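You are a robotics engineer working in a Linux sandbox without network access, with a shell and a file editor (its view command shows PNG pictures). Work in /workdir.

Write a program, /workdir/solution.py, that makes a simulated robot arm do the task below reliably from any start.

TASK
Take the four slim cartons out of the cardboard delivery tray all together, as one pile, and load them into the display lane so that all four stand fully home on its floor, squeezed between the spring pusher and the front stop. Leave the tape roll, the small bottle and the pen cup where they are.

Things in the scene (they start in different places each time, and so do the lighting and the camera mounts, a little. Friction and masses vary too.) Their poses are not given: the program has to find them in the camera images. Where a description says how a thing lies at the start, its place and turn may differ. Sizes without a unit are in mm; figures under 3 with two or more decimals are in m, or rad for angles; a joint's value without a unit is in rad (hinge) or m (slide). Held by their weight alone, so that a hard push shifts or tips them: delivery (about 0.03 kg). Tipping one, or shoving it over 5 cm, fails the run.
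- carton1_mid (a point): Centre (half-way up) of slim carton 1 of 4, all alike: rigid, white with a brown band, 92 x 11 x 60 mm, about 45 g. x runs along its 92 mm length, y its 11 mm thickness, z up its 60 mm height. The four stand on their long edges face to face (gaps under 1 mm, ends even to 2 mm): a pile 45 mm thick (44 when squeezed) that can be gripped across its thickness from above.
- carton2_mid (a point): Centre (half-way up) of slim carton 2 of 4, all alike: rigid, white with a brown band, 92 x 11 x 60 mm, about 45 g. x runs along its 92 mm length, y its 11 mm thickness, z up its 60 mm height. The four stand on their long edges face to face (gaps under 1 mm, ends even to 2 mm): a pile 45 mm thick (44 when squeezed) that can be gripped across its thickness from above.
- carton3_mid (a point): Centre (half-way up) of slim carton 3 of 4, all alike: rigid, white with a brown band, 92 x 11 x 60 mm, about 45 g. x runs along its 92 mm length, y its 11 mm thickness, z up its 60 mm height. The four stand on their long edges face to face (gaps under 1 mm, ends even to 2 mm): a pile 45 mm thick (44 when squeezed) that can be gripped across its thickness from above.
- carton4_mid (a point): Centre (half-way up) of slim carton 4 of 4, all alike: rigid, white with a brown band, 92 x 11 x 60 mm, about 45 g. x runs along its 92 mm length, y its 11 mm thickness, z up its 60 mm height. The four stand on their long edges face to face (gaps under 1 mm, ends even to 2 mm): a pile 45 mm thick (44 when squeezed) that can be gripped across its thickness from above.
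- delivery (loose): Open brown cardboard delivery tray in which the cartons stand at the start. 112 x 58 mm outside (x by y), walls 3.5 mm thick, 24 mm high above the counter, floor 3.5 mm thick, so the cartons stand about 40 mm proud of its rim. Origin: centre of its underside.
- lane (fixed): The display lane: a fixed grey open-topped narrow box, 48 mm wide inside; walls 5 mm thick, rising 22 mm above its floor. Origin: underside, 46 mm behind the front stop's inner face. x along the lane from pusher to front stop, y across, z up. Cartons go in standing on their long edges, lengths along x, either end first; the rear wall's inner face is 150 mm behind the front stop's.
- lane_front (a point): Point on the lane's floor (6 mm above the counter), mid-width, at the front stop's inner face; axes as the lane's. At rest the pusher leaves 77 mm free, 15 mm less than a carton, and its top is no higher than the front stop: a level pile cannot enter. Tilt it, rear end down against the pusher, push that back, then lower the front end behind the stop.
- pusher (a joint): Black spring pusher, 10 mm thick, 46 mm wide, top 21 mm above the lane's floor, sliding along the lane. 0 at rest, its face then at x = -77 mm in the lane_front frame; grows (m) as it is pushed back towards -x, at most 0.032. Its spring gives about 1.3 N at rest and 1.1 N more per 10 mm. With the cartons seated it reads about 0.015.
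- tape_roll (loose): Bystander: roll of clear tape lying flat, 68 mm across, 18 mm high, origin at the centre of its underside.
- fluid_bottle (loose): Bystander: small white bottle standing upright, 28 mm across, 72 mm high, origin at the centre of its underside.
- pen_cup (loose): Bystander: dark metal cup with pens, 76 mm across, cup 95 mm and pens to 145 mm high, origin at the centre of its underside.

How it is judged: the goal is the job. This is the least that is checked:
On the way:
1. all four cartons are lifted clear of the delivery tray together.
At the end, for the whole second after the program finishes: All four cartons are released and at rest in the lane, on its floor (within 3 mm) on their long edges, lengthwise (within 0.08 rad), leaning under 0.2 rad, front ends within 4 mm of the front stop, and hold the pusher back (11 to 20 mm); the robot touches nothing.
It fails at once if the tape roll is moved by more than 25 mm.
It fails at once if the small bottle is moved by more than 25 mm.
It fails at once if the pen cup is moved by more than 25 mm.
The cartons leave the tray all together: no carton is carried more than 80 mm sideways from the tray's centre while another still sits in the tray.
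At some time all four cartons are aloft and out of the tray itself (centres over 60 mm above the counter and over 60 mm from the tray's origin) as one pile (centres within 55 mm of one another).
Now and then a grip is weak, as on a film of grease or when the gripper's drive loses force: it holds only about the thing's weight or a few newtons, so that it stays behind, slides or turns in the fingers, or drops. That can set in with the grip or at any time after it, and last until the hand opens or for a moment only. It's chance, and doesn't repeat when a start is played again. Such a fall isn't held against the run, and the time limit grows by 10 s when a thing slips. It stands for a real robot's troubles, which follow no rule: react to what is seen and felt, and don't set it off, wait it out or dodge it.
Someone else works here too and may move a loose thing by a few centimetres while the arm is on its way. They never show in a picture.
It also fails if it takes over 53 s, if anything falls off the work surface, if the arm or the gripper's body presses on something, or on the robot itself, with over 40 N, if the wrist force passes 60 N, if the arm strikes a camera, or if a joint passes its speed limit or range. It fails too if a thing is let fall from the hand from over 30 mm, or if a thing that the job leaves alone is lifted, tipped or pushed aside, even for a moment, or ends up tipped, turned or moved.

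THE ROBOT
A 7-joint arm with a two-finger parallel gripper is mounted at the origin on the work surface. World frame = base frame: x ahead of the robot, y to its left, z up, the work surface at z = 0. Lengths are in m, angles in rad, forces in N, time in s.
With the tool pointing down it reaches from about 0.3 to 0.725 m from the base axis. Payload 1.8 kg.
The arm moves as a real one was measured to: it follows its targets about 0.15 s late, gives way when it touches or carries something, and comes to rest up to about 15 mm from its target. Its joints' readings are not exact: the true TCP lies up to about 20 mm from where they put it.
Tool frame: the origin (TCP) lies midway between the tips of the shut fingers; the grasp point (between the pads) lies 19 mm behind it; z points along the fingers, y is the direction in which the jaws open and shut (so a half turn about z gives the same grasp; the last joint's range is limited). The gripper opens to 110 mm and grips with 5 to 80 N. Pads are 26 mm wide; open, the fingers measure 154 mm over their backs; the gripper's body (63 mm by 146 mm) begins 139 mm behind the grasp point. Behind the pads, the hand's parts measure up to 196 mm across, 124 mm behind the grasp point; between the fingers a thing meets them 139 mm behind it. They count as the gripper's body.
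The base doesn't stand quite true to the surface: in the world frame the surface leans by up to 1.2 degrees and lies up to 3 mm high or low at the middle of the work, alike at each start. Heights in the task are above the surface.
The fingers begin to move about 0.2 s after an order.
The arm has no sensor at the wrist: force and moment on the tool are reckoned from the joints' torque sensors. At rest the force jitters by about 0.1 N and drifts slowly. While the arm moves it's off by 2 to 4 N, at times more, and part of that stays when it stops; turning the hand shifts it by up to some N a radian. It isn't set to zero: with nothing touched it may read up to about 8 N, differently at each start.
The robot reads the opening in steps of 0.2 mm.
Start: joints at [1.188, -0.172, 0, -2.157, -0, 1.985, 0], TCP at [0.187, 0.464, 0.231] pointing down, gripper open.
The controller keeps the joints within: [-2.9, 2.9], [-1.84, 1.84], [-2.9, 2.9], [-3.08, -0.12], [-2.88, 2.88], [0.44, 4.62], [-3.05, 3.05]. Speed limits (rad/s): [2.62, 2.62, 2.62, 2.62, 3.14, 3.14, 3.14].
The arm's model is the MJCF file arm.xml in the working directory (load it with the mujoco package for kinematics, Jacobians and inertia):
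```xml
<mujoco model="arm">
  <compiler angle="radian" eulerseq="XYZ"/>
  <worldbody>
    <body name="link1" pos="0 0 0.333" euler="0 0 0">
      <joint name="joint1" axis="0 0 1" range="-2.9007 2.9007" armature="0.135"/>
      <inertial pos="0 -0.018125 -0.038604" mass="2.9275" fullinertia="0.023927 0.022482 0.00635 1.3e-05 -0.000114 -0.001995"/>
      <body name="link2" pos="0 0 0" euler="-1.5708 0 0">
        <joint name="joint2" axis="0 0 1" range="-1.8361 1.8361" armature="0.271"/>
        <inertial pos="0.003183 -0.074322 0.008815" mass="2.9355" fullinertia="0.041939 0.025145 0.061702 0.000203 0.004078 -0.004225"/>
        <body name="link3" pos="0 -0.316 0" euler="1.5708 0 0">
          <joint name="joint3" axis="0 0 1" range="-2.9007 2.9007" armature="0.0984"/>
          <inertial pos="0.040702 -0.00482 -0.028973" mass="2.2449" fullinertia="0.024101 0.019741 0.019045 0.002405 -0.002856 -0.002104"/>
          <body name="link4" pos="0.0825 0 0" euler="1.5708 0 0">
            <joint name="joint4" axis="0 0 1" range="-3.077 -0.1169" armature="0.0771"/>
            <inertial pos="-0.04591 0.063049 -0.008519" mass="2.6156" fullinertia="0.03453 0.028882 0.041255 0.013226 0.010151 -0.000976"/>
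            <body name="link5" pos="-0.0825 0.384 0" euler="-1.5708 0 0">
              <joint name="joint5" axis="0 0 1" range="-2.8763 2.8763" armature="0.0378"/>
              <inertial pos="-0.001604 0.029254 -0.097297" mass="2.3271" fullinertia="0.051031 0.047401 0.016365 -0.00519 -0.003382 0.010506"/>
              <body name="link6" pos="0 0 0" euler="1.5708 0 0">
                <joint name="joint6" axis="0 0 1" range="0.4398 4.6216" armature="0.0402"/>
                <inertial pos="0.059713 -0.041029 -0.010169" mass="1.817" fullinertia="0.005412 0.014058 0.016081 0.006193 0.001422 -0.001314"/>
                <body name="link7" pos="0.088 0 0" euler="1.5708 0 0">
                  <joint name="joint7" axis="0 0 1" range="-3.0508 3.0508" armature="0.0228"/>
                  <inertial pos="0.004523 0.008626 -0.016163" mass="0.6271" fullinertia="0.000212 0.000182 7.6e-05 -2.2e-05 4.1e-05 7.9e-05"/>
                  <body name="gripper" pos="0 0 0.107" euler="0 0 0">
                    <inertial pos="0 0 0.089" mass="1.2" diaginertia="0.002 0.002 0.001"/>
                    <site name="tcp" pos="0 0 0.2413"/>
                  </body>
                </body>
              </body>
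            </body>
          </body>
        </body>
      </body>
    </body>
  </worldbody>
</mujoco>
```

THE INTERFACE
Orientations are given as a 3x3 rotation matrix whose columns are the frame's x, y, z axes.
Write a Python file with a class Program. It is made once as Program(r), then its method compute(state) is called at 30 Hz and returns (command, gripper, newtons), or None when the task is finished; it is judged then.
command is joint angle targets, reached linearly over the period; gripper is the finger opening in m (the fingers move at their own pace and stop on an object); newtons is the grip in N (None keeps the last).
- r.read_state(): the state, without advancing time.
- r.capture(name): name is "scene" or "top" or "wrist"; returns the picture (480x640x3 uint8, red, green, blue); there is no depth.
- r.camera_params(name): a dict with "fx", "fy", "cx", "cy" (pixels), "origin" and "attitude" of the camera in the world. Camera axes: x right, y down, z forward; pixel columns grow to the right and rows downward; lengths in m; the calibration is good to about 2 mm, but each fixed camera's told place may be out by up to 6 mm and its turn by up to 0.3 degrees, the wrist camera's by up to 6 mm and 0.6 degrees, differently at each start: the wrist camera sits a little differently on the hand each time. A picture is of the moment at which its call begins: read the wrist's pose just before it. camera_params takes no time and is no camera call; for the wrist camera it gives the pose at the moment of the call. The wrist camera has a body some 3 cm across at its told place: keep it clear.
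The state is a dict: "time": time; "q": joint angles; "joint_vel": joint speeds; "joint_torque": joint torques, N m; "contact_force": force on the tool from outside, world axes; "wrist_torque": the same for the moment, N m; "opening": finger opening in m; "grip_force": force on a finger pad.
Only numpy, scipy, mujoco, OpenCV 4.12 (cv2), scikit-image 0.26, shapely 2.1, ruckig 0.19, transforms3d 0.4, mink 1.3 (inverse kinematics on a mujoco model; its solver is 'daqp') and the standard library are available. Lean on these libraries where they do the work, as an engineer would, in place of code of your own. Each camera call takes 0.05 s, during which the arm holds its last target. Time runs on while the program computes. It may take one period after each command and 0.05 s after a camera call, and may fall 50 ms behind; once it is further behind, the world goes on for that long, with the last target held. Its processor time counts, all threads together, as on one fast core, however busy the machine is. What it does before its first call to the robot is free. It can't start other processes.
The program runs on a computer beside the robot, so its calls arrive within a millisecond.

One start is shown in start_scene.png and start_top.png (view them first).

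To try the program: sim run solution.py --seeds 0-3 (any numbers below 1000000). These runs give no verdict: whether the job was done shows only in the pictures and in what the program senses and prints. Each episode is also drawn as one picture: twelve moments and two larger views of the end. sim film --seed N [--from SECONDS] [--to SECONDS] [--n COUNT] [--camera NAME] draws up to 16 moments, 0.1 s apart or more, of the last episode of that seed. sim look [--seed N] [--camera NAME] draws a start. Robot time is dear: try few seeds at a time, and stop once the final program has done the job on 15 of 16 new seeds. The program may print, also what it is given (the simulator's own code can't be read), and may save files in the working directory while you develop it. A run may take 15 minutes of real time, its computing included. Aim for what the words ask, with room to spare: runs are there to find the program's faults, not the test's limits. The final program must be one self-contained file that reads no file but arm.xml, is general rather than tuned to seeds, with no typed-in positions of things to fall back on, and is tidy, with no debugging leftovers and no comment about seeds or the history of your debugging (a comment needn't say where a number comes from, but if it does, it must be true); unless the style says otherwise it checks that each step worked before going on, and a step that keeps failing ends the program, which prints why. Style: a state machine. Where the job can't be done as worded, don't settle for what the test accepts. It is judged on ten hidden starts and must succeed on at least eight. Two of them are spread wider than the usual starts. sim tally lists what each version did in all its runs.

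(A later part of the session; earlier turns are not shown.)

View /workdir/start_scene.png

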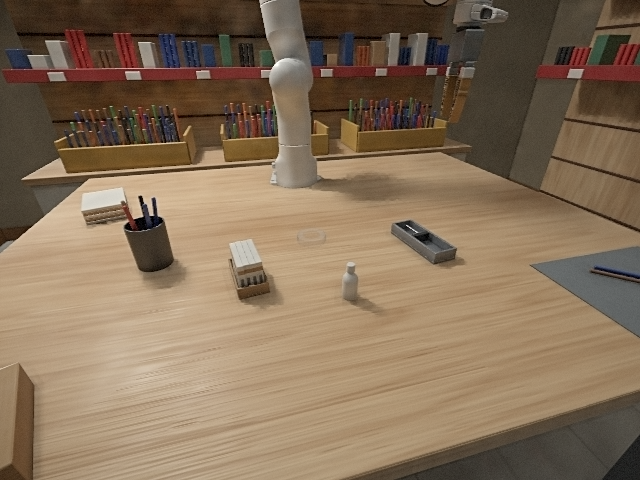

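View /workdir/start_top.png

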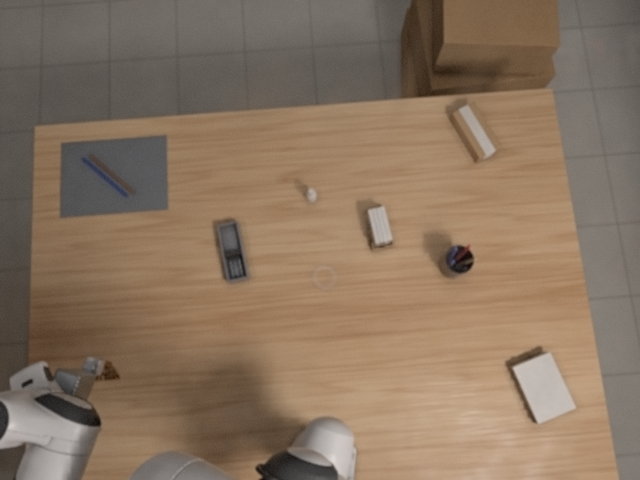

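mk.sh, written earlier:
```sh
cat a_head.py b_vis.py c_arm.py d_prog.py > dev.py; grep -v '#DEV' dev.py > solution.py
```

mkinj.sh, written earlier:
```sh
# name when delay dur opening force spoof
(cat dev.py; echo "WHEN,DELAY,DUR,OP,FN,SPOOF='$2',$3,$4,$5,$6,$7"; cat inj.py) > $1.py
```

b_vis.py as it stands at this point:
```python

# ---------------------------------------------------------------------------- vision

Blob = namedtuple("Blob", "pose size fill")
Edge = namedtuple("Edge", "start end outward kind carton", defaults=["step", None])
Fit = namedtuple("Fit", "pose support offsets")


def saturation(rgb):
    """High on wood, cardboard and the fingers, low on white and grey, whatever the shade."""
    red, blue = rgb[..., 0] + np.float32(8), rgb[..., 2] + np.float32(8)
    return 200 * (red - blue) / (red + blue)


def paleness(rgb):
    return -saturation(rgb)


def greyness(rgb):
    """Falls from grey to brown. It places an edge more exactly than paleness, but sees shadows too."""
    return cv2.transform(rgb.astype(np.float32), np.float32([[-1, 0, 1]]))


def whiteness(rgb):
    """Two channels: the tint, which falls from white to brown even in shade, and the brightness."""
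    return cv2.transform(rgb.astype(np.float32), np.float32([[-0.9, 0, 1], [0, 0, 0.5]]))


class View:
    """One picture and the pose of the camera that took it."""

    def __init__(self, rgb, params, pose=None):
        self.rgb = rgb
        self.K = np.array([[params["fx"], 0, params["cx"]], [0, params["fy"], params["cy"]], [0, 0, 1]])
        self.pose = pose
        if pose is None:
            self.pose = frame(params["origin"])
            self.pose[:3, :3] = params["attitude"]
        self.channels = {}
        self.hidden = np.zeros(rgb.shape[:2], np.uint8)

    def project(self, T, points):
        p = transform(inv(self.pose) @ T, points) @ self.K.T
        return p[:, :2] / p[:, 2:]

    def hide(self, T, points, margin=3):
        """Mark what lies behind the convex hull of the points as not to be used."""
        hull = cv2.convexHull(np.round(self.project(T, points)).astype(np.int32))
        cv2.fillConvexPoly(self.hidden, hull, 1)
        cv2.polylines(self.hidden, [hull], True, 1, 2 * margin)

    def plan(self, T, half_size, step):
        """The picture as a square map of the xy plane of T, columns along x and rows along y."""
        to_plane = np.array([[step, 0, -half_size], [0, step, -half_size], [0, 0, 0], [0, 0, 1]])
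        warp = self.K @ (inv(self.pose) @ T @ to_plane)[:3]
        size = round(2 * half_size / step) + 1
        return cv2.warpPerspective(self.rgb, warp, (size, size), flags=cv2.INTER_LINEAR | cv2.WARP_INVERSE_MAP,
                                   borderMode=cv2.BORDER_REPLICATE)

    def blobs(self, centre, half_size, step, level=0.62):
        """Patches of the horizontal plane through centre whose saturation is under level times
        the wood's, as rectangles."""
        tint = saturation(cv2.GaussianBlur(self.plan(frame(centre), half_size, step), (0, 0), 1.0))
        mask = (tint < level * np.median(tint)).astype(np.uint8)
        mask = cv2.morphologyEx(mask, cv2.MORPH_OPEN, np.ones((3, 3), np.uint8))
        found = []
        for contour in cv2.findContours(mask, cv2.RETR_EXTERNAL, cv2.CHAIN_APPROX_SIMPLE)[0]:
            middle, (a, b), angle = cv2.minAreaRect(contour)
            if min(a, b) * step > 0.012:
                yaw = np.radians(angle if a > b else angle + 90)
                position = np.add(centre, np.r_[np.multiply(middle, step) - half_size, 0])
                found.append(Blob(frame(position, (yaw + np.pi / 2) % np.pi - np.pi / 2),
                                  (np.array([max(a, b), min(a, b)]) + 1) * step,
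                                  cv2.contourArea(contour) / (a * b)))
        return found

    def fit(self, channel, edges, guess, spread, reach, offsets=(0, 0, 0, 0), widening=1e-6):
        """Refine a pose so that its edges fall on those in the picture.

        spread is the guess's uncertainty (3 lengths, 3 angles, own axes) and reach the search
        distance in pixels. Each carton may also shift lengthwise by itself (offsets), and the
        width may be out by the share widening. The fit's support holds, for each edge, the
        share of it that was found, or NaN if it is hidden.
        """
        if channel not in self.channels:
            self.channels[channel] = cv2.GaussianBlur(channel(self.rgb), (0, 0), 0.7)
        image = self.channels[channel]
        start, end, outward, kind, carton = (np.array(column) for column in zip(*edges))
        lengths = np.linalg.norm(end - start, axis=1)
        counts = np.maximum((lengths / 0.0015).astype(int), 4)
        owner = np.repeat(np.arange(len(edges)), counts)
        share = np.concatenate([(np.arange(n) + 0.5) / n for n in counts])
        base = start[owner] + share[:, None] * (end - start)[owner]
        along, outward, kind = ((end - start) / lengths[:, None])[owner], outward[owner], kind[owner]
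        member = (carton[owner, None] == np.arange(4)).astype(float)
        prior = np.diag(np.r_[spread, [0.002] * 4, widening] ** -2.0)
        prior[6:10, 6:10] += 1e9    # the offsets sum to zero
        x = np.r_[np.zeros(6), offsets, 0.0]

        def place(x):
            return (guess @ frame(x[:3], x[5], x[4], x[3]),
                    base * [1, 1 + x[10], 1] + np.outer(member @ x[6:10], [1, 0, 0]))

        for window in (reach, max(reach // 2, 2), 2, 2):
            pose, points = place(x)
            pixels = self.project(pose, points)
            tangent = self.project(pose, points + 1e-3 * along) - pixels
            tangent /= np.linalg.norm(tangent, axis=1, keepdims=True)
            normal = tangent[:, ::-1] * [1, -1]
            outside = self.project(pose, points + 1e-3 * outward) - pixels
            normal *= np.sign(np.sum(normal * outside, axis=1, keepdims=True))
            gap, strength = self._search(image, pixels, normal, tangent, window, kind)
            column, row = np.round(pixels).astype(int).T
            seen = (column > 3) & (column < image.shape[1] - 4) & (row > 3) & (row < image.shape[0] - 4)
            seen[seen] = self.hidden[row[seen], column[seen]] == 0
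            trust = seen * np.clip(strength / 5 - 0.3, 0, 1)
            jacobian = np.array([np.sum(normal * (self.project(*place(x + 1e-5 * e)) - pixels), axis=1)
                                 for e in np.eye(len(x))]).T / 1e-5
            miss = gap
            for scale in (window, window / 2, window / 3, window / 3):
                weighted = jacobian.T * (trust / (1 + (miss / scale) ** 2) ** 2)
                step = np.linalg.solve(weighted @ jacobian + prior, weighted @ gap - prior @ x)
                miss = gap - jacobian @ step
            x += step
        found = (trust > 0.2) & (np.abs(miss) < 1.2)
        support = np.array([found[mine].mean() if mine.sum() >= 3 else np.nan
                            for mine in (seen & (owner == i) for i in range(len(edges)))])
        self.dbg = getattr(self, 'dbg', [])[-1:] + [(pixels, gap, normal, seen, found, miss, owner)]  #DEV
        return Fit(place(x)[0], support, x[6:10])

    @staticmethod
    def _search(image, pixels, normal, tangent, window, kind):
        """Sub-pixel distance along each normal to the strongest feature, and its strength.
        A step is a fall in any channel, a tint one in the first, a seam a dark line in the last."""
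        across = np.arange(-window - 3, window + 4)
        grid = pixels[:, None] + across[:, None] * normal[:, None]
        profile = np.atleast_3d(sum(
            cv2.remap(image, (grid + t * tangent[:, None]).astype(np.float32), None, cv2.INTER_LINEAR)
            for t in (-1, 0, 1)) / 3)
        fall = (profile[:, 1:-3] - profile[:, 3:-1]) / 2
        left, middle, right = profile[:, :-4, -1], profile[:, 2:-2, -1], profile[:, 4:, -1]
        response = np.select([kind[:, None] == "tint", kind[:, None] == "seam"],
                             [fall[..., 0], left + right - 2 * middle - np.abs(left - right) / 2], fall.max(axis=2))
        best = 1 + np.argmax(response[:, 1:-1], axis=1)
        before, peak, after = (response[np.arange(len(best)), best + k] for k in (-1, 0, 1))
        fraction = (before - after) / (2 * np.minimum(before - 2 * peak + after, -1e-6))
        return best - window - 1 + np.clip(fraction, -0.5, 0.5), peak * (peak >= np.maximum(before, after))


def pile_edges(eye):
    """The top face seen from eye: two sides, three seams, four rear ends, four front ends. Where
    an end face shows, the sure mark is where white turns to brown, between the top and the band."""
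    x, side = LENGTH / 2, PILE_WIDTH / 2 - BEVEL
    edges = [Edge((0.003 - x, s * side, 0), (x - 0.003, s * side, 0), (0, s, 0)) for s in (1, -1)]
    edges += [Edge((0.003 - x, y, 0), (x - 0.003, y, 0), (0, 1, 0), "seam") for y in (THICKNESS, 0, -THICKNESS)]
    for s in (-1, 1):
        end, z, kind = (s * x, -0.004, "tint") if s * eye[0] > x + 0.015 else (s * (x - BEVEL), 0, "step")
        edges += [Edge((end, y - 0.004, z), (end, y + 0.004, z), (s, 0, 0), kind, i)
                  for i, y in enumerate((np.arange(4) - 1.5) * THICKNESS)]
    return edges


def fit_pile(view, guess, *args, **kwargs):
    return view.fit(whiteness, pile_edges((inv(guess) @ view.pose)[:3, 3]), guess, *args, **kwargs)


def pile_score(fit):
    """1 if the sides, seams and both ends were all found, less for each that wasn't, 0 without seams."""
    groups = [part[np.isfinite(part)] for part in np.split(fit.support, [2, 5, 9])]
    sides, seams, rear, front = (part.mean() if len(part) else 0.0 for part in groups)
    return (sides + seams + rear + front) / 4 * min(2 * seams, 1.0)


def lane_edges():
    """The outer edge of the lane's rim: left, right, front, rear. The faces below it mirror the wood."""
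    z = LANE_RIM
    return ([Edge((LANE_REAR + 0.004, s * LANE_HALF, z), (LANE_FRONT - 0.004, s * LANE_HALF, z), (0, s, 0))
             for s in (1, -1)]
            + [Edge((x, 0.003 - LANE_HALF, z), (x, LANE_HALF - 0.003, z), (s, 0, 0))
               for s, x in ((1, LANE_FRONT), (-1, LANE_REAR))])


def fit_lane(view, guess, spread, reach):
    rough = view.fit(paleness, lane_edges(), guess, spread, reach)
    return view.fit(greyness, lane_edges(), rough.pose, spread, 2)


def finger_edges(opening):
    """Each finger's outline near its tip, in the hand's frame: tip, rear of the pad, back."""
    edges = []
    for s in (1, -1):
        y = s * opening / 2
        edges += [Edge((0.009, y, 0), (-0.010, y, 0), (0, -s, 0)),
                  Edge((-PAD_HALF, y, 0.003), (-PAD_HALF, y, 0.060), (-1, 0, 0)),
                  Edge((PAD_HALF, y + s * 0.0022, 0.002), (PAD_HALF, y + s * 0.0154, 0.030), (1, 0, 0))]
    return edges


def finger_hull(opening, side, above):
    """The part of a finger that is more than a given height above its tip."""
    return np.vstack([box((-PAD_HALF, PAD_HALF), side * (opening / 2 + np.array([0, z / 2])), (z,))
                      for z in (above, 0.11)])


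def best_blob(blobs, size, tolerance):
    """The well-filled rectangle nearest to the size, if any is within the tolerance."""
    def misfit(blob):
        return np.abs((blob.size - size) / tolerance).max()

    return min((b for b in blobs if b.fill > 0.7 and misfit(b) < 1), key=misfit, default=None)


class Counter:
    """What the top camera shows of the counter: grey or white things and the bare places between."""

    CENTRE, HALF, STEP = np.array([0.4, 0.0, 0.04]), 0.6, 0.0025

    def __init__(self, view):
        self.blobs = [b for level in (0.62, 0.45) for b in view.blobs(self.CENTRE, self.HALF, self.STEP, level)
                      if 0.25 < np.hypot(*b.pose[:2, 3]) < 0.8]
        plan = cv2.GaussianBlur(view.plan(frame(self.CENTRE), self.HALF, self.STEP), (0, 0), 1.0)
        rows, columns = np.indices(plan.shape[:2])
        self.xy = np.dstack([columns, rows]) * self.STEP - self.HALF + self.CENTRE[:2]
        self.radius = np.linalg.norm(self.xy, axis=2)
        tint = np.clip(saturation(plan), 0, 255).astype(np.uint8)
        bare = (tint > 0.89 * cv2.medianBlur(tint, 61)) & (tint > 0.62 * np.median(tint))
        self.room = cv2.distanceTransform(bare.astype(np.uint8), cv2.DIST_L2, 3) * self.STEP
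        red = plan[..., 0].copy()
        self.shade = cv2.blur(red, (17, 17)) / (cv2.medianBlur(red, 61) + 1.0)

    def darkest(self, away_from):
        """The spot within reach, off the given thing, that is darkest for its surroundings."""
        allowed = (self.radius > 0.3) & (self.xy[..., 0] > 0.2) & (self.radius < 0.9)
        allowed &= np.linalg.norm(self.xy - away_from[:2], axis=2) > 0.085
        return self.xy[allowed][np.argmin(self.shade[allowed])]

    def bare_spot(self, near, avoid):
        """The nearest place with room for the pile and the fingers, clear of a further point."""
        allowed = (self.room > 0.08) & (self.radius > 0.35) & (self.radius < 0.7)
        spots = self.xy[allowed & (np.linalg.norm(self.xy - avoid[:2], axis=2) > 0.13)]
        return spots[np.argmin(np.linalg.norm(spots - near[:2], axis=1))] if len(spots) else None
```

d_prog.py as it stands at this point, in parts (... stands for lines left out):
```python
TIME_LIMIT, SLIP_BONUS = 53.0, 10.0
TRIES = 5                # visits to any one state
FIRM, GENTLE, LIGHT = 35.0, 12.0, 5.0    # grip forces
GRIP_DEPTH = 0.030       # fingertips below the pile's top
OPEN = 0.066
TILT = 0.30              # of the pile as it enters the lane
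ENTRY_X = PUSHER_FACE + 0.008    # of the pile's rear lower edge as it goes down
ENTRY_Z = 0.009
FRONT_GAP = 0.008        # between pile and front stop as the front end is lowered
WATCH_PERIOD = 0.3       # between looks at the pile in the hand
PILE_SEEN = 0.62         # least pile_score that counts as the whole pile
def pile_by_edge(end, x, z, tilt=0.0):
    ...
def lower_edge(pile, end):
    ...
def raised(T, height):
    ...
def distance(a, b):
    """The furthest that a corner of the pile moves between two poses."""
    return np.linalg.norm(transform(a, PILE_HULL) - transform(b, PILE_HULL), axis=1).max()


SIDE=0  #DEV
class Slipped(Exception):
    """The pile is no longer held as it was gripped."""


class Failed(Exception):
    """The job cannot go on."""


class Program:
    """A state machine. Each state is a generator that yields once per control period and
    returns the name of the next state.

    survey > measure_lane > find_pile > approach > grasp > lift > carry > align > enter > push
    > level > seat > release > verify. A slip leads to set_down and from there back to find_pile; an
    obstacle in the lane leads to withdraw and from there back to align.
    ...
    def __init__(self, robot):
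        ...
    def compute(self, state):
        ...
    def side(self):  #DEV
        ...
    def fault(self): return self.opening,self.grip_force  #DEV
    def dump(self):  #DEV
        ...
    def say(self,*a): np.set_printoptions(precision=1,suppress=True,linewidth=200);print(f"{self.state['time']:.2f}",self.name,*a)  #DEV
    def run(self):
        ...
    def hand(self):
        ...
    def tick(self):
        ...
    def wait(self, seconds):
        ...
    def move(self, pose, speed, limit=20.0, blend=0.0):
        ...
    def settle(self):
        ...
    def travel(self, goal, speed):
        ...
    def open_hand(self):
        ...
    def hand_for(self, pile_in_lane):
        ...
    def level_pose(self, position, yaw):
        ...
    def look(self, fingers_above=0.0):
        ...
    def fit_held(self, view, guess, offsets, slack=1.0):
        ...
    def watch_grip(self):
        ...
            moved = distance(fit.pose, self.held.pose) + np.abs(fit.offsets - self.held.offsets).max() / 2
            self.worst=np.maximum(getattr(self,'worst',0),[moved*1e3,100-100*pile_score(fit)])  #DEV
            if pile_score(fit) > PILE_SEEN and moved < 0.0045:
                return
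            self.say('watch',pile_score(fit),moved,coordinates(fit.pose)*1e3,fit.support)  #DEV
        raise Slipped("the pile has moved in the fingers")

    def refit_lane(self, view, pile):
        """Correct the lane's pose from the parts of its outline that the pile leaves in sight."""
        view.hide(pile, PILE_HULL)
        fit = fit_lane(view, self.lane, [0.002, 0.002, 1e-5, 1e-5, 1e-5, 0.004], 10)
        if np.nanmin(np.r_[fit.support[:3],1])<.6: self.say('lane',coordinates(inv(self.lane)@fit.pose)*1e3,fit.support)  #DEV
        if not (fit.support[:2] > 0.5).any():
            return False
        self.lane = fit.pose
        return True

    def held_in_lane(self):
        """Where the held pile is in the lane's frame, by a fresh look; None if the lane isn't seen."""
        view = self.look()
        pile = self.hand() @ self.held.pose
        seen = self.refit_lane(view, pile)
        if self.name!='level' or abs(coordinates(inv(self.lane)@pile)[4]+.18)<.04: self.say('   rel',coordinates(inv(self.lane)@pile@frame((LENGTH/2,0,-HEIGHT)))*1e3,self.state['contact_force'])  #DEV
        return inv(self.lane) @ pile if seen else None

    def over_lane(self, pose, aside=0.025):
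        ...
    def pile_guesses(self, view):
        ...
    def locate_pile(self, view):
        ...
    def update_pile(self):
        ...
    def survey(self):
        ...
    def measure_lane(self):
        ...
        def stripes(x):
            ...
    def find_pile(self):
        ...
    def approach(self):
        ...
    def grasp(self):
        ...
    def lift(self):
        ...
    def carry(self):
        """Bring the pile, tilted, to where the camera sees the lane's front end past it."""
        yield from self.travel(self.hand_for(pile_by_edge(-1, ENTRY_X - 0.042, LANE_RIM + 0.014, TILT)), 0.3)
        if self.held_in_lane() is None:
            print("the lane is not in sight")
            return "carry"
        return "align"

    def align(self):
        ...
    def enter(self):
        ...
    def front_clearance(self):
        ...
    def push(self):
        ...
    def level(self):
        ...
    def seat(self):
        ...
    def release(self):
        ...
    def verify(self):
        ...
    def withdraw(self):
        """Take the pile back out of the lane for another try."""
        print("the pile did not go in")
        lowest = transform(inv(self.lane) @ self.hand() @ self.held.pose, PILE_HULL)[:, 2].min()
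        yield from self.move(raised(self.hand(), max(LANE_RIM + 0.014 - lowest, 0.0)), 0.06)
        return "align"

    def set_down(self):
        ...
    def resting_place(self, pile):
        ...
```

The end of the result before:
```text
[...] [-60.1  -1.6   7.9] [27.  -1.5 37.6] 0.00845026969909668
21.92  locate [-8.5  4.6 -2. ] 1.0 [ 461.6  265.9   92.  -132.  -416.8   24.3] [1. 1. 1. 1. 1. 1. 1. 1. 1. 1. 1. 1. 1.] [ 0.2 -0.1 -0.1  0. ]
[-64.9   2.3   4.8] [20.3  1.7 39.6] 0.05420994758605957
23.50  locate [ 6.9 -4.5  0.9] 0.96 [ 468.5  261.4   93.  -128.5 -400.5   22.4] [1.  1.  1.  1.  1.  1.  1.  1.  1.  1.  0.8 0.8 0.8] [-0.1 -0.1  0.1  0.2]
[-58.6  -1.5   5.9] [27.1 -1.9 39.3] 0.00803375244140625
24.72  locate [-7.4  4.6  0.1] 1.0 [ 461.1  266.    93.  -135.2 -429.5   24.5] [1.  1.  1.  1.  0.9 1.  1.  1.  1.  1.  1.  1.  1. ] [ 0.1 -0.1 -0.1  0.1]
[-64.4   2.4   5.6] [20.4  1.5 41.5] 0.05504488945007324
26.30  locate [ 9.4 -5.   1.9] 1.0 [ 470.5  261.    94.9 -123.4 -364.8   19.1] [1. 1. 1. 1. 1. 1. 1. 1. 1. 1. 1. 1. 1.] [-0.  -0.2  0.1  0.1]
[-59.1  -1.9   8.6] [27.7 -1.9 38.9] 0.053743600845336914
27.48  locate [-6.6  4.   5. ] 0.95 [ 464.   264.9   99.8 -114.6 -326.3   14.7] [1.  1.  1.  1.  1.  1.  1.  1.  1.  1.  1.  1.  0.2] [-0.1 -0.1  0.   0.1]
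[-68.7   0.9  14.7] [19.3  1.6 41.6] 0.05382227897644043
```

```bash
cd /workdir; rm d/v_* d/run_*; python - <<'E'
s=open('b_vis.py').read()
s=s.replace('''    @staticmethod
    def _search(image,''','''    def _search(self, image,''')
s=s.replace('''        best = 1 + np.argmax''','''        response *= 1 - cv2.remap(self.hidden, grid[:, 2:-2].astype(np.float32), None, cv2.INTER_NEAREST)
        best = 1 + np.argmax''')
s=s.replace('''    return view.fit(greyness, lane_edges(), rough.pose, spread, 2)''','''    fine = view.fit(greyness, lane_edges(), rough.pose, spread, 2)
    return fine._replace(support=np.fmax(rough.support, fine.support))''')
open('b_vis.py','w').write(s)
s=open('d_prog.py').read()
s=s.replace('''    def refit_lane(self, view, pile):
        """Correct the lane's pose from the parts of its outline that the pile leaves in sight."""''','''    def refit_lane(self, view, pile, need_end=False):
        """Correct the lane's pose from the parts of its outline that the pile leaves in sight.
        The joint readings' error changes by several mm as the hand tilts."""''')
s=s.replace("[0.002, 0.002, 1e-5, 1e-5, 1e-5, 0.004], 10)","[0.004, 0.004, 1e-5, 1e-5, 1e-5, 0.004], 16)")
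s=s.replace("        if not (fit.support[:2] > 0.5).any():","        found = fit.support > 0.5\n        if not found[:2].any() or (need_end and not found[2:].any()):")
s=s.replace("def held_in_lane(self):","def held_in_lane(self, need_end=False):").replace("seen = self.refit_lane(view, pile)","seen = self.refit_lane(view, pile, need_end)")
s=s.replace('''        yield from self.travel(self.hand_for(pile_by_edge(-1, ENTRY_X - 0.042, LANE_RIM + 0.014, TILT)), 0.3)
        if self.held_in_lane() is None:
            print("the lane is not in sight")
            return "carry"
        return "align"
''','''        for back in (0.045, 0.060):
            yield from self.travel(self.hand_for(pile_by_edge(-1, ENTRY_X - back, LANE_RIM + 0.014, TILT)), 0.3)
            if self.held_in_lane(need_end=True) is not None:
                return "align"
        print("the lane is not in sight")
        return "carry"
''')
s=s.replace('''0.0)), 0.06)
        return "align"''','''0.0)), 0.06)
        return "carry"''').replace("from there back to align","from there back to carry")
s=s.replace("        if np.nanmin(np.r_[fit.support[:3],1])<.6:","        if self.name=='carry' or np.nanmin(np.r_[fit.support[:3],1])<.6:")
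open('d_prog.py','w').write(s)
E
sh mk.sh
sh mkinj.sh f3 push 0.45 99 0.04385 5 1
sh mkinj.sh f4 align 0.7 0.2 0.046 50 1
sh mkinj.sh f5 lift 0.35 0.15 0.046 50 1
sh mkinj.sh f6 level 0.7 99 0.04395 5 1
(cat dev.py; cat <<'E'

Base=Program
class Program(Base):
    once=0
    def find_pile(s):
        if not s.once: s.once=1;s.pile=s.pile@frame((.03,.035,0),.3)
        return (yield from super().find_pile())
E
) > f7.py
(sim run f3.py --seeds 16 > o1.txt; sim run f4.py --seeds 17 > o2.txt; sim run f5.py --seeds 18 > o3.txt; sim run f6.py --seeds 19 > o4.txt;sim run f7.py --seeds 20 > o5.txt); cut -c1-190 o[1-5].txt
```

```text
seed 16: ran (49.56 s, 0.16 s of it while the program computed)
  peaks (forces smoothed over 0.04 s; joint_speed as a share of its limit): {'wrist_N': 5.47, 'joint_speed': 0.63}
  printed:
    tag 492_245
    0.03 survey [-1.1  1.1  2.7 -2.   1.4 -3.8] [1.  1.  0.9 1.  1.  1. ]
    2.00 measure_lane [ 510.1  256.8   15.6 -115.7  -29.2   21.5] [1. 1. 1. 1.]
    3.88 find_pile locate [11.3 -2.2  2.8] 1.0 [444.6 -92.3  75.9 394.4 -36.1   4.2] [1. 1. 1. 1. 1. 1. 1. 1. 1. 1. 1. 1. 1.] [ 0.6  0.4 -0.5 -0.5]
    4.87 approach locate [-0.7  1.7 -2.1] 0.93 [443.9 -90.7  73.9 395.  -36.7   4.9] [1.  0.4 1.  1.  1.  1.  1.  1.  1.  1.  1.  1.  1. ] [ 0.5  0.4 -0.6 -0.3]
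    6.95 grasp held [-0.3 -0.5 29.8 -1.4  1.8 -0.2] [1.  0.9 1.  1.  1.  1.  1.  1.  1.  1.  1.  1.  1. ] [ 0.4  0.2 -0.5 -0.1] 0.041904 34.99705758709364
    9.85 carry lane [-5.   4.3 -0.   1.9 -0.  -0. ] [1. 1. 1. 1.]
    9.85 carry    rel [ -21.5   -5.2   62.4   -7.6 -301.1   -3.5] [-2.3  2.2 -1.5]
    11.05 align    rel [  18.     1.5   56.     0.2 -299.5    1.2] [-2.1  2.5 -1.2]
    11.55 align    rel [  18.7    0.1   55.4    0.  -298.7   -0.6] [-1.5  2.8 -1.6]
    12.72 enter    rel [  19.6    1.    35.8   -2.  -301.7    3.2] [-2.2  2.8 -1.3]
    INJECT at 13.2167
    13.67 push watch 0.6128941441441441 0.005840428868972644 [ -0.8  -0.4  26.6   7.9 -43.2  -0.1] [0.5 0.2 1.  1.  1.  0.3 0.  0.  0.  1.  1.  1.  1. ]
    13.72 push watch 0.5891812865497076 0.003333096437990095 [ -1.1  -0.9  32.1  10.3 -14.8  -0.2] [0.2 1.  0.5 0.8 1.  nan 0.  0.  0.  1.  1.  1.  1. ]
    slip during push: the pile has moved in the fingers
    13.72 push
    13.87 set_down refit 0.9166666666666666 [   0.4   -0.7   29.2    1.  -261.6   -0.3] [ 0.5  0.3 -0.5 -0.4]
    17.47 find_pile locate [30.7 -4.8  2. ] 1.0 [ 467.5  262.2   90.9 -130.2 -400.8   27.3] [1. 1. 1. 1. 1. 1. 1. 1. 1. 1. 1. 1. 1.] [-0.  -0.1  0.   0.1]
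    18.68 approach locate [-3.6  2.8  5.8] 0.94 [ 463.8  264.9   96.7 -120.7 -355.2   22.6] [1. 1. 1. 1. 1. 1. 1. 1. 1. 1. 1. 1. 0.] [-0.1 -0.1 -0.   0.2]
    19.43 approach locate [ 2.4 -0.4  2.4] 0.96 [ 466.2  264.5   99.1 -114.7 -312.9   19.6] [1.  1.  1.  1.  1.  1.  1.  1.  1.  1.  1.  1.  0.4] [-0.1 -0.  -0.   0.1]
    21.41 grasp held [-4.5 -0.8 19.7  0.3 -0.  -0.2] [0.7 0.9 1.  1.  1.  nan 1.  1.  1.  0.  0.  0.  0. ] [-0.2 -0.2 -0.   0.4] 0.04171 34.999566051242255
    23.19 carry lane [ 0.1  0.8  0.  -0.8  0.  -0. ] [1. 1. 1. 1.]
    23.19 carry    rel [ -27.2   -1.2   62.6   -2.2 -300.6    1.8] [-2.   3.  -2.2]
    24.51 align    rel [  18.     1.7   55.8    3.3 -299.7    1.7] [-2.   1.4 -1.4]
    25.04 align    rel [  19.1    0.9   55.9    1.  -300.1    1.8] [-1.8  1.8 -1.3]
    26.21 enter    rel [  19.7    0.8   35.6   -3.4 -300.7    3.3] [-1.   2.2 -2.2]
    27.56 push    rel [  -4.9    0.1   38.7   -4.  -304.7    3.8] [ 2.7  2.2 -0. ]
    28.19 level watch 0.9375 0.004578748470095371 [ -6.8  -0.4  16.7  -1.1 -16.8  -0.1] [1.  0.5 1.  1.  1.  1.  1.  1.  1.  1.  1.  1.  1. ]
    28.24 level watch 0.9375 0.004591311320708318 [ -6.8  -0.4  16.7  -1.2 -17.2  -0.1] [1.  0.5 1.  1.  1.  1.  1.  1.  1.  1.  1.  1.  1. ]
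    slip during level: the pile has moved in the fingers
    28.24 level
    28.39 set_down refit 0.9930555555555556 [ -6.6  -0.6  17.8  -2.7 -33.4  -0.2] [-0.1 -0.2  0.1  0.2]
    29.12 set_down blocked [ 2.7  0.4  4.9 -1.8 -5.2  4.9]
    31.62 find_pile locate [ 8.5 -2.2  3.2] 1.0 [ 450.7  264.8   85.8 -120.6 -285.8   23.8] [1. 1. 1. 1. 1. 1. 1. 1. 1. 1. 1. 1. 1.] [ 0.  0. -0. -0.]
    32.71 approach locate [ 1.2  0.  16.4] 0.97 [ 451.9  264.8  102.2 -109.9 -220.    18.9] [1.  1.  0.9 0.9 0.9 1.  1.  1.  1.  1.  1.  1.  0.8] [ 0.1  0.  -0.  -0.1]
    33.59 approach locate [ -3.    1.7 -15.8] 1.0 [ 448.9  266.5   86.3 -119.2 -287.6   20.7] [1. 1. 1. 1. 1. 1. 1. 1. 1. 1. 1. 1. 1.] [ 0.1  0.  -0.  -0.1]
    34.34 approach locate [-1.7  1.1 -0.8] 1.0 [ 447.3  267.5   85.5 -118.5 -289.6   20.4] [1. 1. 1. 1. 1. 1. 1. 1. 1. 1. 1. 1. 1.] [ 0.  0. -0. -0.]
    36.39 grasp held [-1.7 -0.8 29.5 -2.8  3.4 -0.1] [1. 1. 1. 1. 1. 1. 1. 1. 1. 1. 1. 1. 1.] [ 0.2  0.  -0.1 -0.1] 0.041904 34.99447235480375
    38.27 carry lane [-0.   0.4 -0.  -1.1 -0.  -0. ] [ 1.  1.  1. nan]
    38.27 carry    rel [ -27.    -1.4   63.1   -2.4 -300.5   -0.2] [-1.9  1.3 -2.3]
    39.59 align    rel [  17.8    0.9   55.7    2.  -298.8   -0.6] [-2.1  2.7 -2. ]
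    40.73 enter    rel [  19.4    0.7   35.7   -3.1 -301.2    3.2] [-1.   2.3 -1.9]
    42.08 push    rel [  -4.7    0.1   38.5   -2.9 -304.4    3.4] [ 2.   2.5 -1.9]
    43.11 level    rel [  -8.3    1.5   23.7    1.8 -179.4    1.4] [ 2.   0.5 -1. ]
    45.52 seat blocked [-1.6  1.   7.8 -2.3 -0.1  3.3]
    45.52 seat    rel [-6.7  1.1  1.8 -2.4 -0.1  3.3] [-0.5  0.9  5.2]
    48.21 verify locate [ 0.9  1.6 -0. ] 1.0 [ 462.5  262.5   76.  -122.4  -71.6   21.4] [1. 1. 1. 1. 1. 1. 1. 1. 1. 1. 1. 1. 1.] [ 0.   0.1 -0.  -0.1]
    48.21 verify FINAL [  1.7  -0.1  -7.4 -42.6] [ 0.   0.1 -0.  -0.1] worst watch [ 5.8 41.1]
    done: the four cartons stand in the lane
seed 16 drawn, picture: /workdir/pics/film_36_16.png
1 run
seed 17: ran (36.7 s, 0.17 s of it while the program computed)
  peaks (forces smoothed over 0.04 s; joint_speed as a share of its limit): {'wrist_N': 7.04, 'joint_speed': 0.5}
  printed:
    tag 631_-160
    0.03 survey [ 5.7  1.   3.2 -3.5  1.4 -1.8] [1.  1.  1.  0.7 0.4 0.8]
    2.60 measure_lane [ 652.  -178.1   16.7 -104.1   -6.7  -10.9] [1. 1. 1. 1.]
    4.75 find_pile locate [17.8 -8.   0.6] 1.0 [439.8 137.4  74.8 172.8  -3.7 -13. ] [1. 1. 1. 1. 1. 1. 1. 1. 1. 1. 1. 1. 1.] [-1.   0.9  0.2 -0.1]
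    5.77 approach locate [-1.6  0.2 -4.5] 1.0 [438.2 137.6  70.3 173.3  -5.6 -12.4] [1. 1. 1. 1. 1. 1. 1. 1. 1. 1. 1. 1. 1.] [-1.   0.9  0.2 -0.1]
    7.88 grasp held [-2.2  0.3 29.7  0.5  0.8 -0. ] [1.  0.1 1.  1.  1.  1.  1.  1.  1.  1.  1.  1.  1. ] [-0.9  0.9  0.2 -0.1] 0.041904 34.996104968556736
    11.28 carry lane [-0.8  1.3  0.   1.7  0.   0. ] [1. 1. 1. 1.]
    11.28 carry    rel [ -26.3   -1.8   62.    -5.  -298.5    0.9] [ 5.3 -1.4 -2.2]
    INJECT at 12.033299999999999
    12.55 align watch 0.8009502923976608 0.03173092948848398 [-15.2   0.6   1.8  -0.4   5.1  -0.2] [0.7 0.2 1.  1.  1.  nan 1.  1.  1.  0.  1.  1.  1. ]
    12.60 align watch 0.8771929824561404 0.0318504816024351 [-15.3   0.6   1.7  -0.1   6.9  -0.2] [0.7 0.3 1.  1.  1.  nan 1.  1.  1.  1.  1.  1.  1. ]
    slip during align: the pile has moved in the fingers
    12.60 align
    12.75 set_down refit 0.8869047619047619 [-15.4   0.6   1.5  -0.    8.   -0.2] [ 0.1  0.  -0.  -0.1]
    14.92 find_pile locate [ 1.4 -2.6  9.4] 1.0 [ 606.4 -173.8   96.1 -110.3 -394.6   -7.9] [1. 1. 1. 1. 1. 1. 1. 1. 1. 1. 1. 1. 1.] [-0.2  0.2 -0.  -0. ]
    16.17 approach locate [-3.   1.9 -0.5] 0.99 [ 603.5 -171.9   95.6 -115.3 -399.4   -5.5] [1.  1.  1.  1.  1.  1.  1.  1.  1.  1.  1.  1.  0.8] [ 0.1  0.3 -0.1 -0.3]
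    18.38 grasp held [-1.7 -0.1 27.5 -5.1  2.  -0.2] [0.6 0.9 1.  1.  1.  0.  0.  1.  1.  1.  1.  1.  1. ] [ 0.3  0.3 -0.1 -0.5] 0.041904 34.98412108416886
    20.52 carry lane [ 0.4 -0.   0.  -0.2  0.  -0. ] [1.  1.  1.  0.9]
    20.52 carry    rel [ -28.1    0.3   61.3    2.1 -295.3    0.1] [ 4.5 -1.1 -3.2]
    21.83 align    rel [  18.6   -0.9   55.4   -2.8 -297.3    0.2] [ 5.5 -1.4 -2.9]
    22.97 enter    rel [  21.    -0.5   36.1    0.2 -302.3   -0.8] [ 4.2 -0.6  0.8]
    24.32 push    rel [  -6.3    0.6   38.5    3.7 -305.5   -0.7] [ 8.8 -1.8 -1.7]
    25.35 level    rel [  -6.4   -0.2   25.3   -4.4 -180.8   -1. ] [ 9.9 -0.1 -0. ]
    26.30 level watch 0.7661549707602339 0.004911245409505728 [-3.2  0.2 24.8 -5.6 22.8 -0.4] [1.  0.6 1.  1.  1.  1.  1.  1.  1.  0.  0.  0.2 1. ]
    26.35 level watch 0.7577485380116958 0.004760173741520556 [-3.1  0.2 24.9 -5.5 22.5 -0.4] [1.  0.5 1.  1.  1.  1.  1.  1.  1.  0.  0.  0.2 1. ]
    slip during level: the pile has moved in the fingers
    26.35 level
    26.50 set_down refit 0.8782894736842105 [-2.8  0.4 24.  -1.2 56.1 -0.4] [-0.1  0.1 -0.   0. ]
    27.17 set_down blocked [ 1.   0.1  4.2  1.4 -1.7 -2.5]
    29.60 find_pile locate [13.1 -3.8  2.7] 1.0 [ 605.3 -173.2   79.9 -106.7  -27.2  -11.8] [1. 1. 1. 1. 1. 1. 1. 1. 1. 1. 1. 1. 1.] [-0.  0.  0. -0.]
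    30.62 approach locate [-1.   1.5 -1.1] 1.0 [ 604.3 -171.8   78.8 -110.6  -52.9  -12.2] [1. 1. 1. 1. 1. 1. 1. 1. 1. 1. 1. 1. 1.] [ 0.   0.2 -0.1 -0.1]
    32.70 grasp held [-1.3  0.3 27.9  4.1  0.7 -0.2] [1.  0.8 1.  1.  1.  1.  1.  1.  1.  1.  1.  1.  1. ] [ 0.2 -0.  -0.1 -0.1] 0.042098 34.992539309496756
    33.10 seat blocked [ 3.8 -1.   5.9 -4.  -0.2 -0.9]
    33.10 seat    rel [-0.6 -1.4 -0.1 -8.4 -0.2 -0.9] [ 4.5 -1.4  4.8]
    35.35 verify locate [-0.1 -2.1  1.2] 1.0 [ 603.8 -172.8   77.5 -109.   -35.1  -12.2] [1. 1. 1. 1. 1. 1. 1. 1. 1. 1. 1. 1. 1.] [ 0.1  0.  -0.  -0. ]
    35.35 verify FINAL [  1.9   1.2  -8.7 -28.4] [ 0.1  0.  -0.  -0. ] worst watch [31.9 24.2]
    done: the four cartons stand in the lane
seed 17 drawn, picture: /workdir/pics/film_37_17.png
1 run
seed 18: ran (45.1 s, 0.12 s of it while the program computed)
  peaks (forces smoothed over 0.04 s; joint_speed as a share of its limit): {'wrist_N': 11.38, 'joint_speed': 0.47}
  printed:
    tag 573_72
    0.03 survey [-0.9 -1.   4.4 -1.4  1.4 -1.4] [1.  1.  0.9 0.8 1.  0.6]
    2.17 measure_lane [ 587.5   67.7   15.5 -304.   -30.3    5.1] [1. 1. 1. 1.]
    3.85 find_pile locate [  5.9 -10.2   3. ] 1.0 [ 593.3 -124.5   76.   -64.6  -30.8   -2.8] [1. 1. 1. 1. 1. 1. 1. 1. 1. 1. 1. 1. 1.] [-0.7  0.7  0.  -0. ]
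    5.33 approach locate [-1.5  1.  -2.6] 1.0 [ 591.8 -123.5   73.4  -63.8  -32.5   -2.7] [1. 1. 1. 1. 1. 1. 1. 1. 1. 1. 1. 1. 1.] [-1.   0.5  0.1  0.3]
    7.45 grasp held [-0.9  0.4 30.2 -0.5  1.5 -0.2] [1. 1. 1. 1. 1. 1. 1. 1. 1. 1. 1. 1. 1.] [-1.1  0.4  0.2  0.4] 0.042098 34.985987625635744
    INJECT at 7.85
    8.23 lift watch 0.6301169590643275 0.02287273081573385 [-7.3  0.2 12.8 -4.  23.5 -0.2] [0.4 1.  0.8 0.8 0.8 0.  1.  1.  1.  1.  0.  0.  0. ]
    8.28 lift watch 0.4152046783625731 0.01498686054857195 [ -4.    2.2  18.9 -10.1  22.6  -0.2] [0.  0.8 0.6 0.7 0.7 nan 0.  0.  1.  1.  0.  0.  0. ]
    slip during lift: the pile has moved in the fingers
    8.28 lift
    8.47 set_down refit 0.6837316176470588 [  6.1   1.   -9.8  -2.  137.8  -0.6] [-7.8  2.8  1.9  3.1]
    10.83 find_pile locate [ 4.9 -0.3  2.3] 0.97 [ 595.9 -123.2   75.6  -86.5  -30.    -2. ] [1.  1.  1.  1.  0.9 1.  1.  1.  1.  1.  0.6 1.  1. ] [-7.7  2.8  2.2  2.7]
    12.18 approach locate [ 1.5  1.4 -1.6] 0.86 [ 597.4 -121.8   73.9  -85.8  -31.4   -2.4] [1.  1.  1.  1.  0.9 0.  1.  1.  1.  0.  1.  1.  1. ] [-0.   0.2 -0.4  0.2]
    14.23 grasp held [-1.6  0.4 29.1 -0.6  0.5 -0.1] [1.  0.7 1.  1.  0.9 0.  1.  1.  1.  0.8 1.  1.  1. ] [-1.1  0.7  0.1  0.2] 0.042098 34.99130646619051
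    17.95 carry lane [-3.8  3.2  0.   2.3  0.   0. ] [0.5 0.8 1.  0.8]
    17.95 carry    rel [ -22.3   -3.1   61.9   -3.2 -301.2   -0.4] [ 3.1 -0.8 -1.2]
    19.18 align    rel [  18.4    0.    56.2    0.2 -299.6    0.5] [ 3.  -0.2 -1.1]
    19.90 enter blocked [ 5.3  0.4 11.6 -1.3 -7.3  0.8]
    the pile did not go in
    23.07 carry lane [-0.5  0.6  0.   2.   0.  -0. ] [1.  1.  1.  0.8]
    23.07 carry    rel [ -25.6   -1.5   63.9   -6.9 -302.7    0.9] [ 3.4 -1.3 -1.7]
    24.30 align    rel [  18.6    1.3   56.1    3.3 -300.     1.1] [ 3.1 -1.3 -1.7]
    24.80 align    rel [  19.2    0.7   56.     2.  -299.9    1. ] [ 3.  -1.6 -1.6]
    25.43 enter blocked [ 5.   0.1 12.3 -3.1 -4.7 -0.8]
    the pile did not go in
    25.75 withdraw watch 0.8930555555555556 0.004527115607518884 [-1.3 -0.  30.6 -2.2 33.  -0.2] [1.  0.9 1.  1.  1.  0.  1.  1.  1.  1.  0.4 1.  1. ]
    28.83 carry lane [-0.4  0.6  0.  -1.3  0.  -0. ] [1.  1.  1.  0.8]
    28.83 carry    rel [ -25.8   -0.6   61.9   -0.8 -300.6    0.1] [ 2.9 -1.2 -2.1]
    30.07 align    rel [  18.3    1.    56.1    1.7 -299.1    0.4] [ 3.1 -1.2 -1.4]
    30.57 align    rel [  19.1    0.2   55.7   -0.2 -298.9    0.4] [ 3.2 -1.1 -1.7]
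    31.20 enter blocked [ 5.1  0.3 12.3 -3.  -5.2 -0.2]
    the pile did not go in
    31.52 withdraw watch 0.925 0.004527650345531998 [-1.3 -0.  30.6 -2.3 33.1 -0.2] [1.  1.  1.  1.  1.  0.  1.  1.  1.  1.  1.  0.8 1. ]
    34.60 carry lane [-0.4  0.5  0.  -1.7  0.   0. ] [1.  1.  1.  0.8]
    34.60 carry    rel [ -25.8   -0.5   61.9   -0.2 -300.8   -0. ] [ 2.4 -1.6  0.3]
    35.83 align    rel [  18.5    1.    56.1    0.8 -299.5    0.6] [ 3.4 -1.2 -0.8]
    36.33 align    rel [  18.9    0.2   55.6    0.2 -298.9    0.1] [ 3.6 -1.4 -0.8]
    36.97 enter blocked [ 5.   0.4 12.4 -0.5 -4.2  0.8]
    the pile did not go in
    40.32 carry lane [-0.4  0.6 -0.   1.4 -0.  -0. ] [1.  1.  1.  0.8]
    40.32 carry    rel [ -25.8   -0.7   61.9   -2.9 -300.7   -0.7] [ 3.6 -1.7 -1. ]
    41.63 align    rel [  18.7    1.    55.9    2.4 -299.6    0.8] [ 2.8 -1.6 -2.3]
    42.03 align    rel [  19.2    0.2   55.9   -0.1 -299.8    0.9] [ 3.1 -1.4 -2.3]
    42.75 enter blocked [ 5.4  0.3 11.4 -1.2 -7.2  0.2]
    the pile did not go in
    stopped in carry: this step keeps failing
seed 18 drawn, picture: /workdir/pics/film_38_18.png
1 run
seed 19: ran (39.38 s, 0.19 s of it while the program computed)
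  peaks (forces smoothed over 0.04 s; joint_speed as a share of its limit): {'wrist_N': 6.37, 'joint_speed': 0.47}
  printed:
    tag 476_247
    0.03 survey [ 1.6  3.5 -0.5 -4.4 -0.4 -1.4] [1.  1.  0.9 1.  1.  0.9]
    2.17 measure_lane [ 488.6  246.5   15.8 -323.4  -36.1   11.4] [1. 1. 1. 1.]
    4.48 find_pile locate [ -0.4 -16.3   5.6] 1.0 [ 547.1 -268.5   78.9 -146.1  -38.     5. ] [1. 1. 1. 1. 1. 1. 1. 1. 1. 1. 1. 1. 1.] [ 0.7  0.2 -0.2 -0.7]
    5.80 approach locate [-1.3  1.4 -3.2] 0.99 [ 545.8 -267.    75.7 -145.8  -38.7    5.2] [1.  0.9 1.  1.  1.  1.  1.  1.  1.  1.  1.  1.  1. ] [ 0.7  0.2 -0.1 -0.7]
    7.88 grasp held [-1.3 -0.3 29.9 -1.2  0.9 -0.1] [1.  0.2 0.9 1.  1.  nan 1.  1.  1.  1.  1.  1.  1. ] [ 0.8  0.  -0.2 -0.6] 0.042098 34.98186009932397
    11.77 carry lane [-6.2  2.1 -0.   0.1 -0.   0. ] [1.  0.8 1.  1. ]
    11.77 carry    rel [ -20.    -3.2   63.     0.  -303.2   -3.4] [-0.  -3.7  0.9]
    12.97 align    rel [  17.9   -0.4   55.9   -3.1 -299.2   -0.4] [-0.7 -3.5  0.5]
    14.13 enter    rel [  19.6    1.1   35.6   -3.3 -301.2    3.3] [-1.2 -3.2  1.2]
    15.45 push    rel [  -5.1   -0.5   37.7   -3.2 -302.5    2.4] [ 3.8 -4.3  0.2]
    INJECT at 16.2
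    16.45 level    rel [  -8.6    1.9   23.7    3.2 -179.3    2.9] [ 2.6 -4.8  3.3]
    16.77 level watch 0.4122953216374269 0.004866800958537622 [-1.2 -1.5 26.2  4.9 -9.2 -0.1] [0.6 0.8 0.9 0.9 0.9 nan 0.  0.  0.  0.  0.  0.  0. ]
    16.82 level watch 0.4031007751937984 0.0038495207017359037 [-1.2 -1.5 27.2  4.5 -7.3 -0.1] [0.6 0.8 0.9 0.9 0.9 nan 0.  0.  0.  0.  0.  0.  0. ]
    slip during level: the pile has moved in the fingers
    16.82 level
    16.97 set_down refit 0.49597039473684207 [ -22.1   -0.9   20.     3.8 -152.1   -0.1] [ 0.1 -0.1 -0.1  0.1]
    21.34 find_pile locate [23.  -7.6 11. ] 1.0 [ 445.1  262.    89.3 -328.3 -354.6   14. ] [1. 1. 1. 1. 1. 1. 1. 1. 1. 1. 1. 1. 1.] [ 0.2  0.1 -0.1 -0.2]
    22.52 approach locate [-2.8  1.9  6.6] 0.96 [ 442.4  263.9   95.9 -318.1 -309.4    9.2] [1.  1.  1.  1.  1.  1.  1.  1.  1.  1.  1.  1.  0.4] [ 0.3  0.1 -0.1 -0.3]
    23.21 approach locate [-0.3  1.1 -8.7] 1.0 [ 442.   265.    87.2 -321.2 -337.6   10.5] [1. 1. 1. 1. 1. 1. 1. 1. 1. 1. 1. 1. 1.] [ 0.2  0.  -0.1 -0.1]
    24.26 approach locate [-0.9  0.4 -0.9] 1.0 [ 441.1  265.4   86.4 -322.4 -343.5   11.1] [1. 1. 1. 1. 1. 1. 1. 1. 1. 1. 1. 1. 1.] [ 0.2 -0.  -0.1 -0.1]
    26.31 grasp held [-1.8 -0.9 29.5 -1.9  1.   0. ] [1.  0.9 1.  1.  1.  nan 1.  1.  1.  1.  1.  1.  1. ] [ 0.2  0.  -0.  -0.2] 0.041904 34.99416712927996
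    28.09 carry lane [-1.7  1.6  0.   2.3  0.   0. ] [1. 1. 1. 1.]
    28.09 carry    rel [ -25.    -1.8   62.3   -2.  -299.5   -0.6] [-0.3 -2.8  1.1]
    29.41 align    rel [  18.1    0.3   55.7    2.2 -299.6   -1.2] [-0.2 -4.   0.1]
    30.54 enter    rel [  19.7    0.4   35.2   -0.6 -300.4    1.1] [-0.3 -4.4  0.1]
    31.86 push    rel [  -5.1   -0.7   37.7   -4.6 -302.6    2.7] [ 3.4 -4.1  0.6]
    32.86 level    rel [  -7.8    1.4   23.8   -0.  -179.7    2.8] [ 2.3 -5.8  2.5]
    35.34 seat blocked [-1.   1.5  7.  -0.8 -1.8  3.2]
    35.34 seat    rel [-5.8  1.5  1.1 -1.5 -1.8  3.2] [-0.9 -6.   7.9]
    38.02 verify locate [ 1.7  1.6 -1. ] 1.0 [ 442.9  262.7   74.  -325.4  -45.2   11.6] [1. 1. 1. 1. 1. 1. 1. 1. 1. 1. 1. 1. 1.] [-0.2 -0.   0.1  0. ]
    38.02 verify FINAL [ 0.7 -1.1 -5.6 -9.2] [-0.2 -0.   0.1  0. ] worst watch [ 4.9 59.7]
    done: the four cartons stand in the lane
seed 19 drawn, picture: /workdir/pics/film_39_19.png
1 run
seed 20: ran (22.34 s, 0.06 s of it while the program computed)
  peaks (forces smoothed over 0.04 s; joint_speed as a share of its limit): {'wrist_N': 5.81, 'joint_speed': 0.57}
  printed:
    tag 525_32
    0.03 survey [ 1.8 -0.   2.3  0.8 -0.7  3.6] [1.  1.  1.  1.  1.  0.9]
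    2.13 measure_lane [540.7  34.   13.6  11.7  -7.5  -7. ] [1. 1. 1. 1.]
    4.22 find_pile locate [ -8.5 -43.8   6.4] 1.0 [ 645.4 -248.5   77.3  425.2   -5.3  -10.1] [1. 1. 1. 1. 1. 1. 1. 1. 1. 1. 1. 1. 1.] [ 0.3 -0.4 -0.5  0.6]
    5.33 approach locate [-0.7  0.6 -1.3] 0.99 [ 644.7 -247.9   76.   425.8   -5.9   -9.7] [1.  0.9 1.  1.  1.  1.  1.  1.  1.  1.  1.  1.  1. ] [ 0.2 -0.4 -0.6  0.8]
    7.38 grasp held [ 0.1  0.2 29.8  2.5 -1.2 -0.1] [1. 1. 1. 1. 1. 1. 1. 1. 1. 1. 1. 1. 1.] [ 0.2 -0.5 -0.6  0.8] 0.041904 34.99578214326502
    11.06 carry lane [-0.6  2.7  0.   4.1  0.   0. ] [1.  1.  1.  0.6]
    11.06 carry    rel [ -25.4   -2.6   62.4   -6.8 -302.3    0.8] [ 6.  -2.6  0.2]
    12.26 align    rel [  19.7    0.6   56.2    3.  -300.    -0.2] [ 5.7 -3.  -0.2]
    13.43 enter    rel [  20.2    0.1   36.2   -0.5 -303.9    1.2] [ 6.  -1.9  0. ]
    14.78 push    rel [  -5.3   -0.9   39.4   -3.2 -307.6    0.6] [10.6 -1.9 -0.1]
    15.81 level    rel [  -5.9    1.2   24.5    2.3 -181.4    0. ] [10.9 -2.8  1.1]
    18.38 seat blocked [-0.4  0.9  6.7 -0.2 -2.7  1.4]
    18.38 seat    rel [-5.9  0.9  0.9 -0.5 -2.7  1.4] [ 8.9 -2.2  3. ]
    20.99 verify locate [-1.  -0.   0.7] 1.0 [492.7  34.   74.7  12.2 -35.4  -6.3] [1. 1. 1. 1. 1. 1. 1. 1. 1. 1. 1. 1. 1.] [-0.1  0.   0.   0. ]
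    20.99 verify FINAL [  1.7   0.8  -0.8 -27.9] [-0.1  0.   0.   0. ] worst watch [2.2 6.2]
    done: the four cartons stand in the lane
seed 20 drawn, picture: /workdir/pics/film_40_20.png
1 run
```

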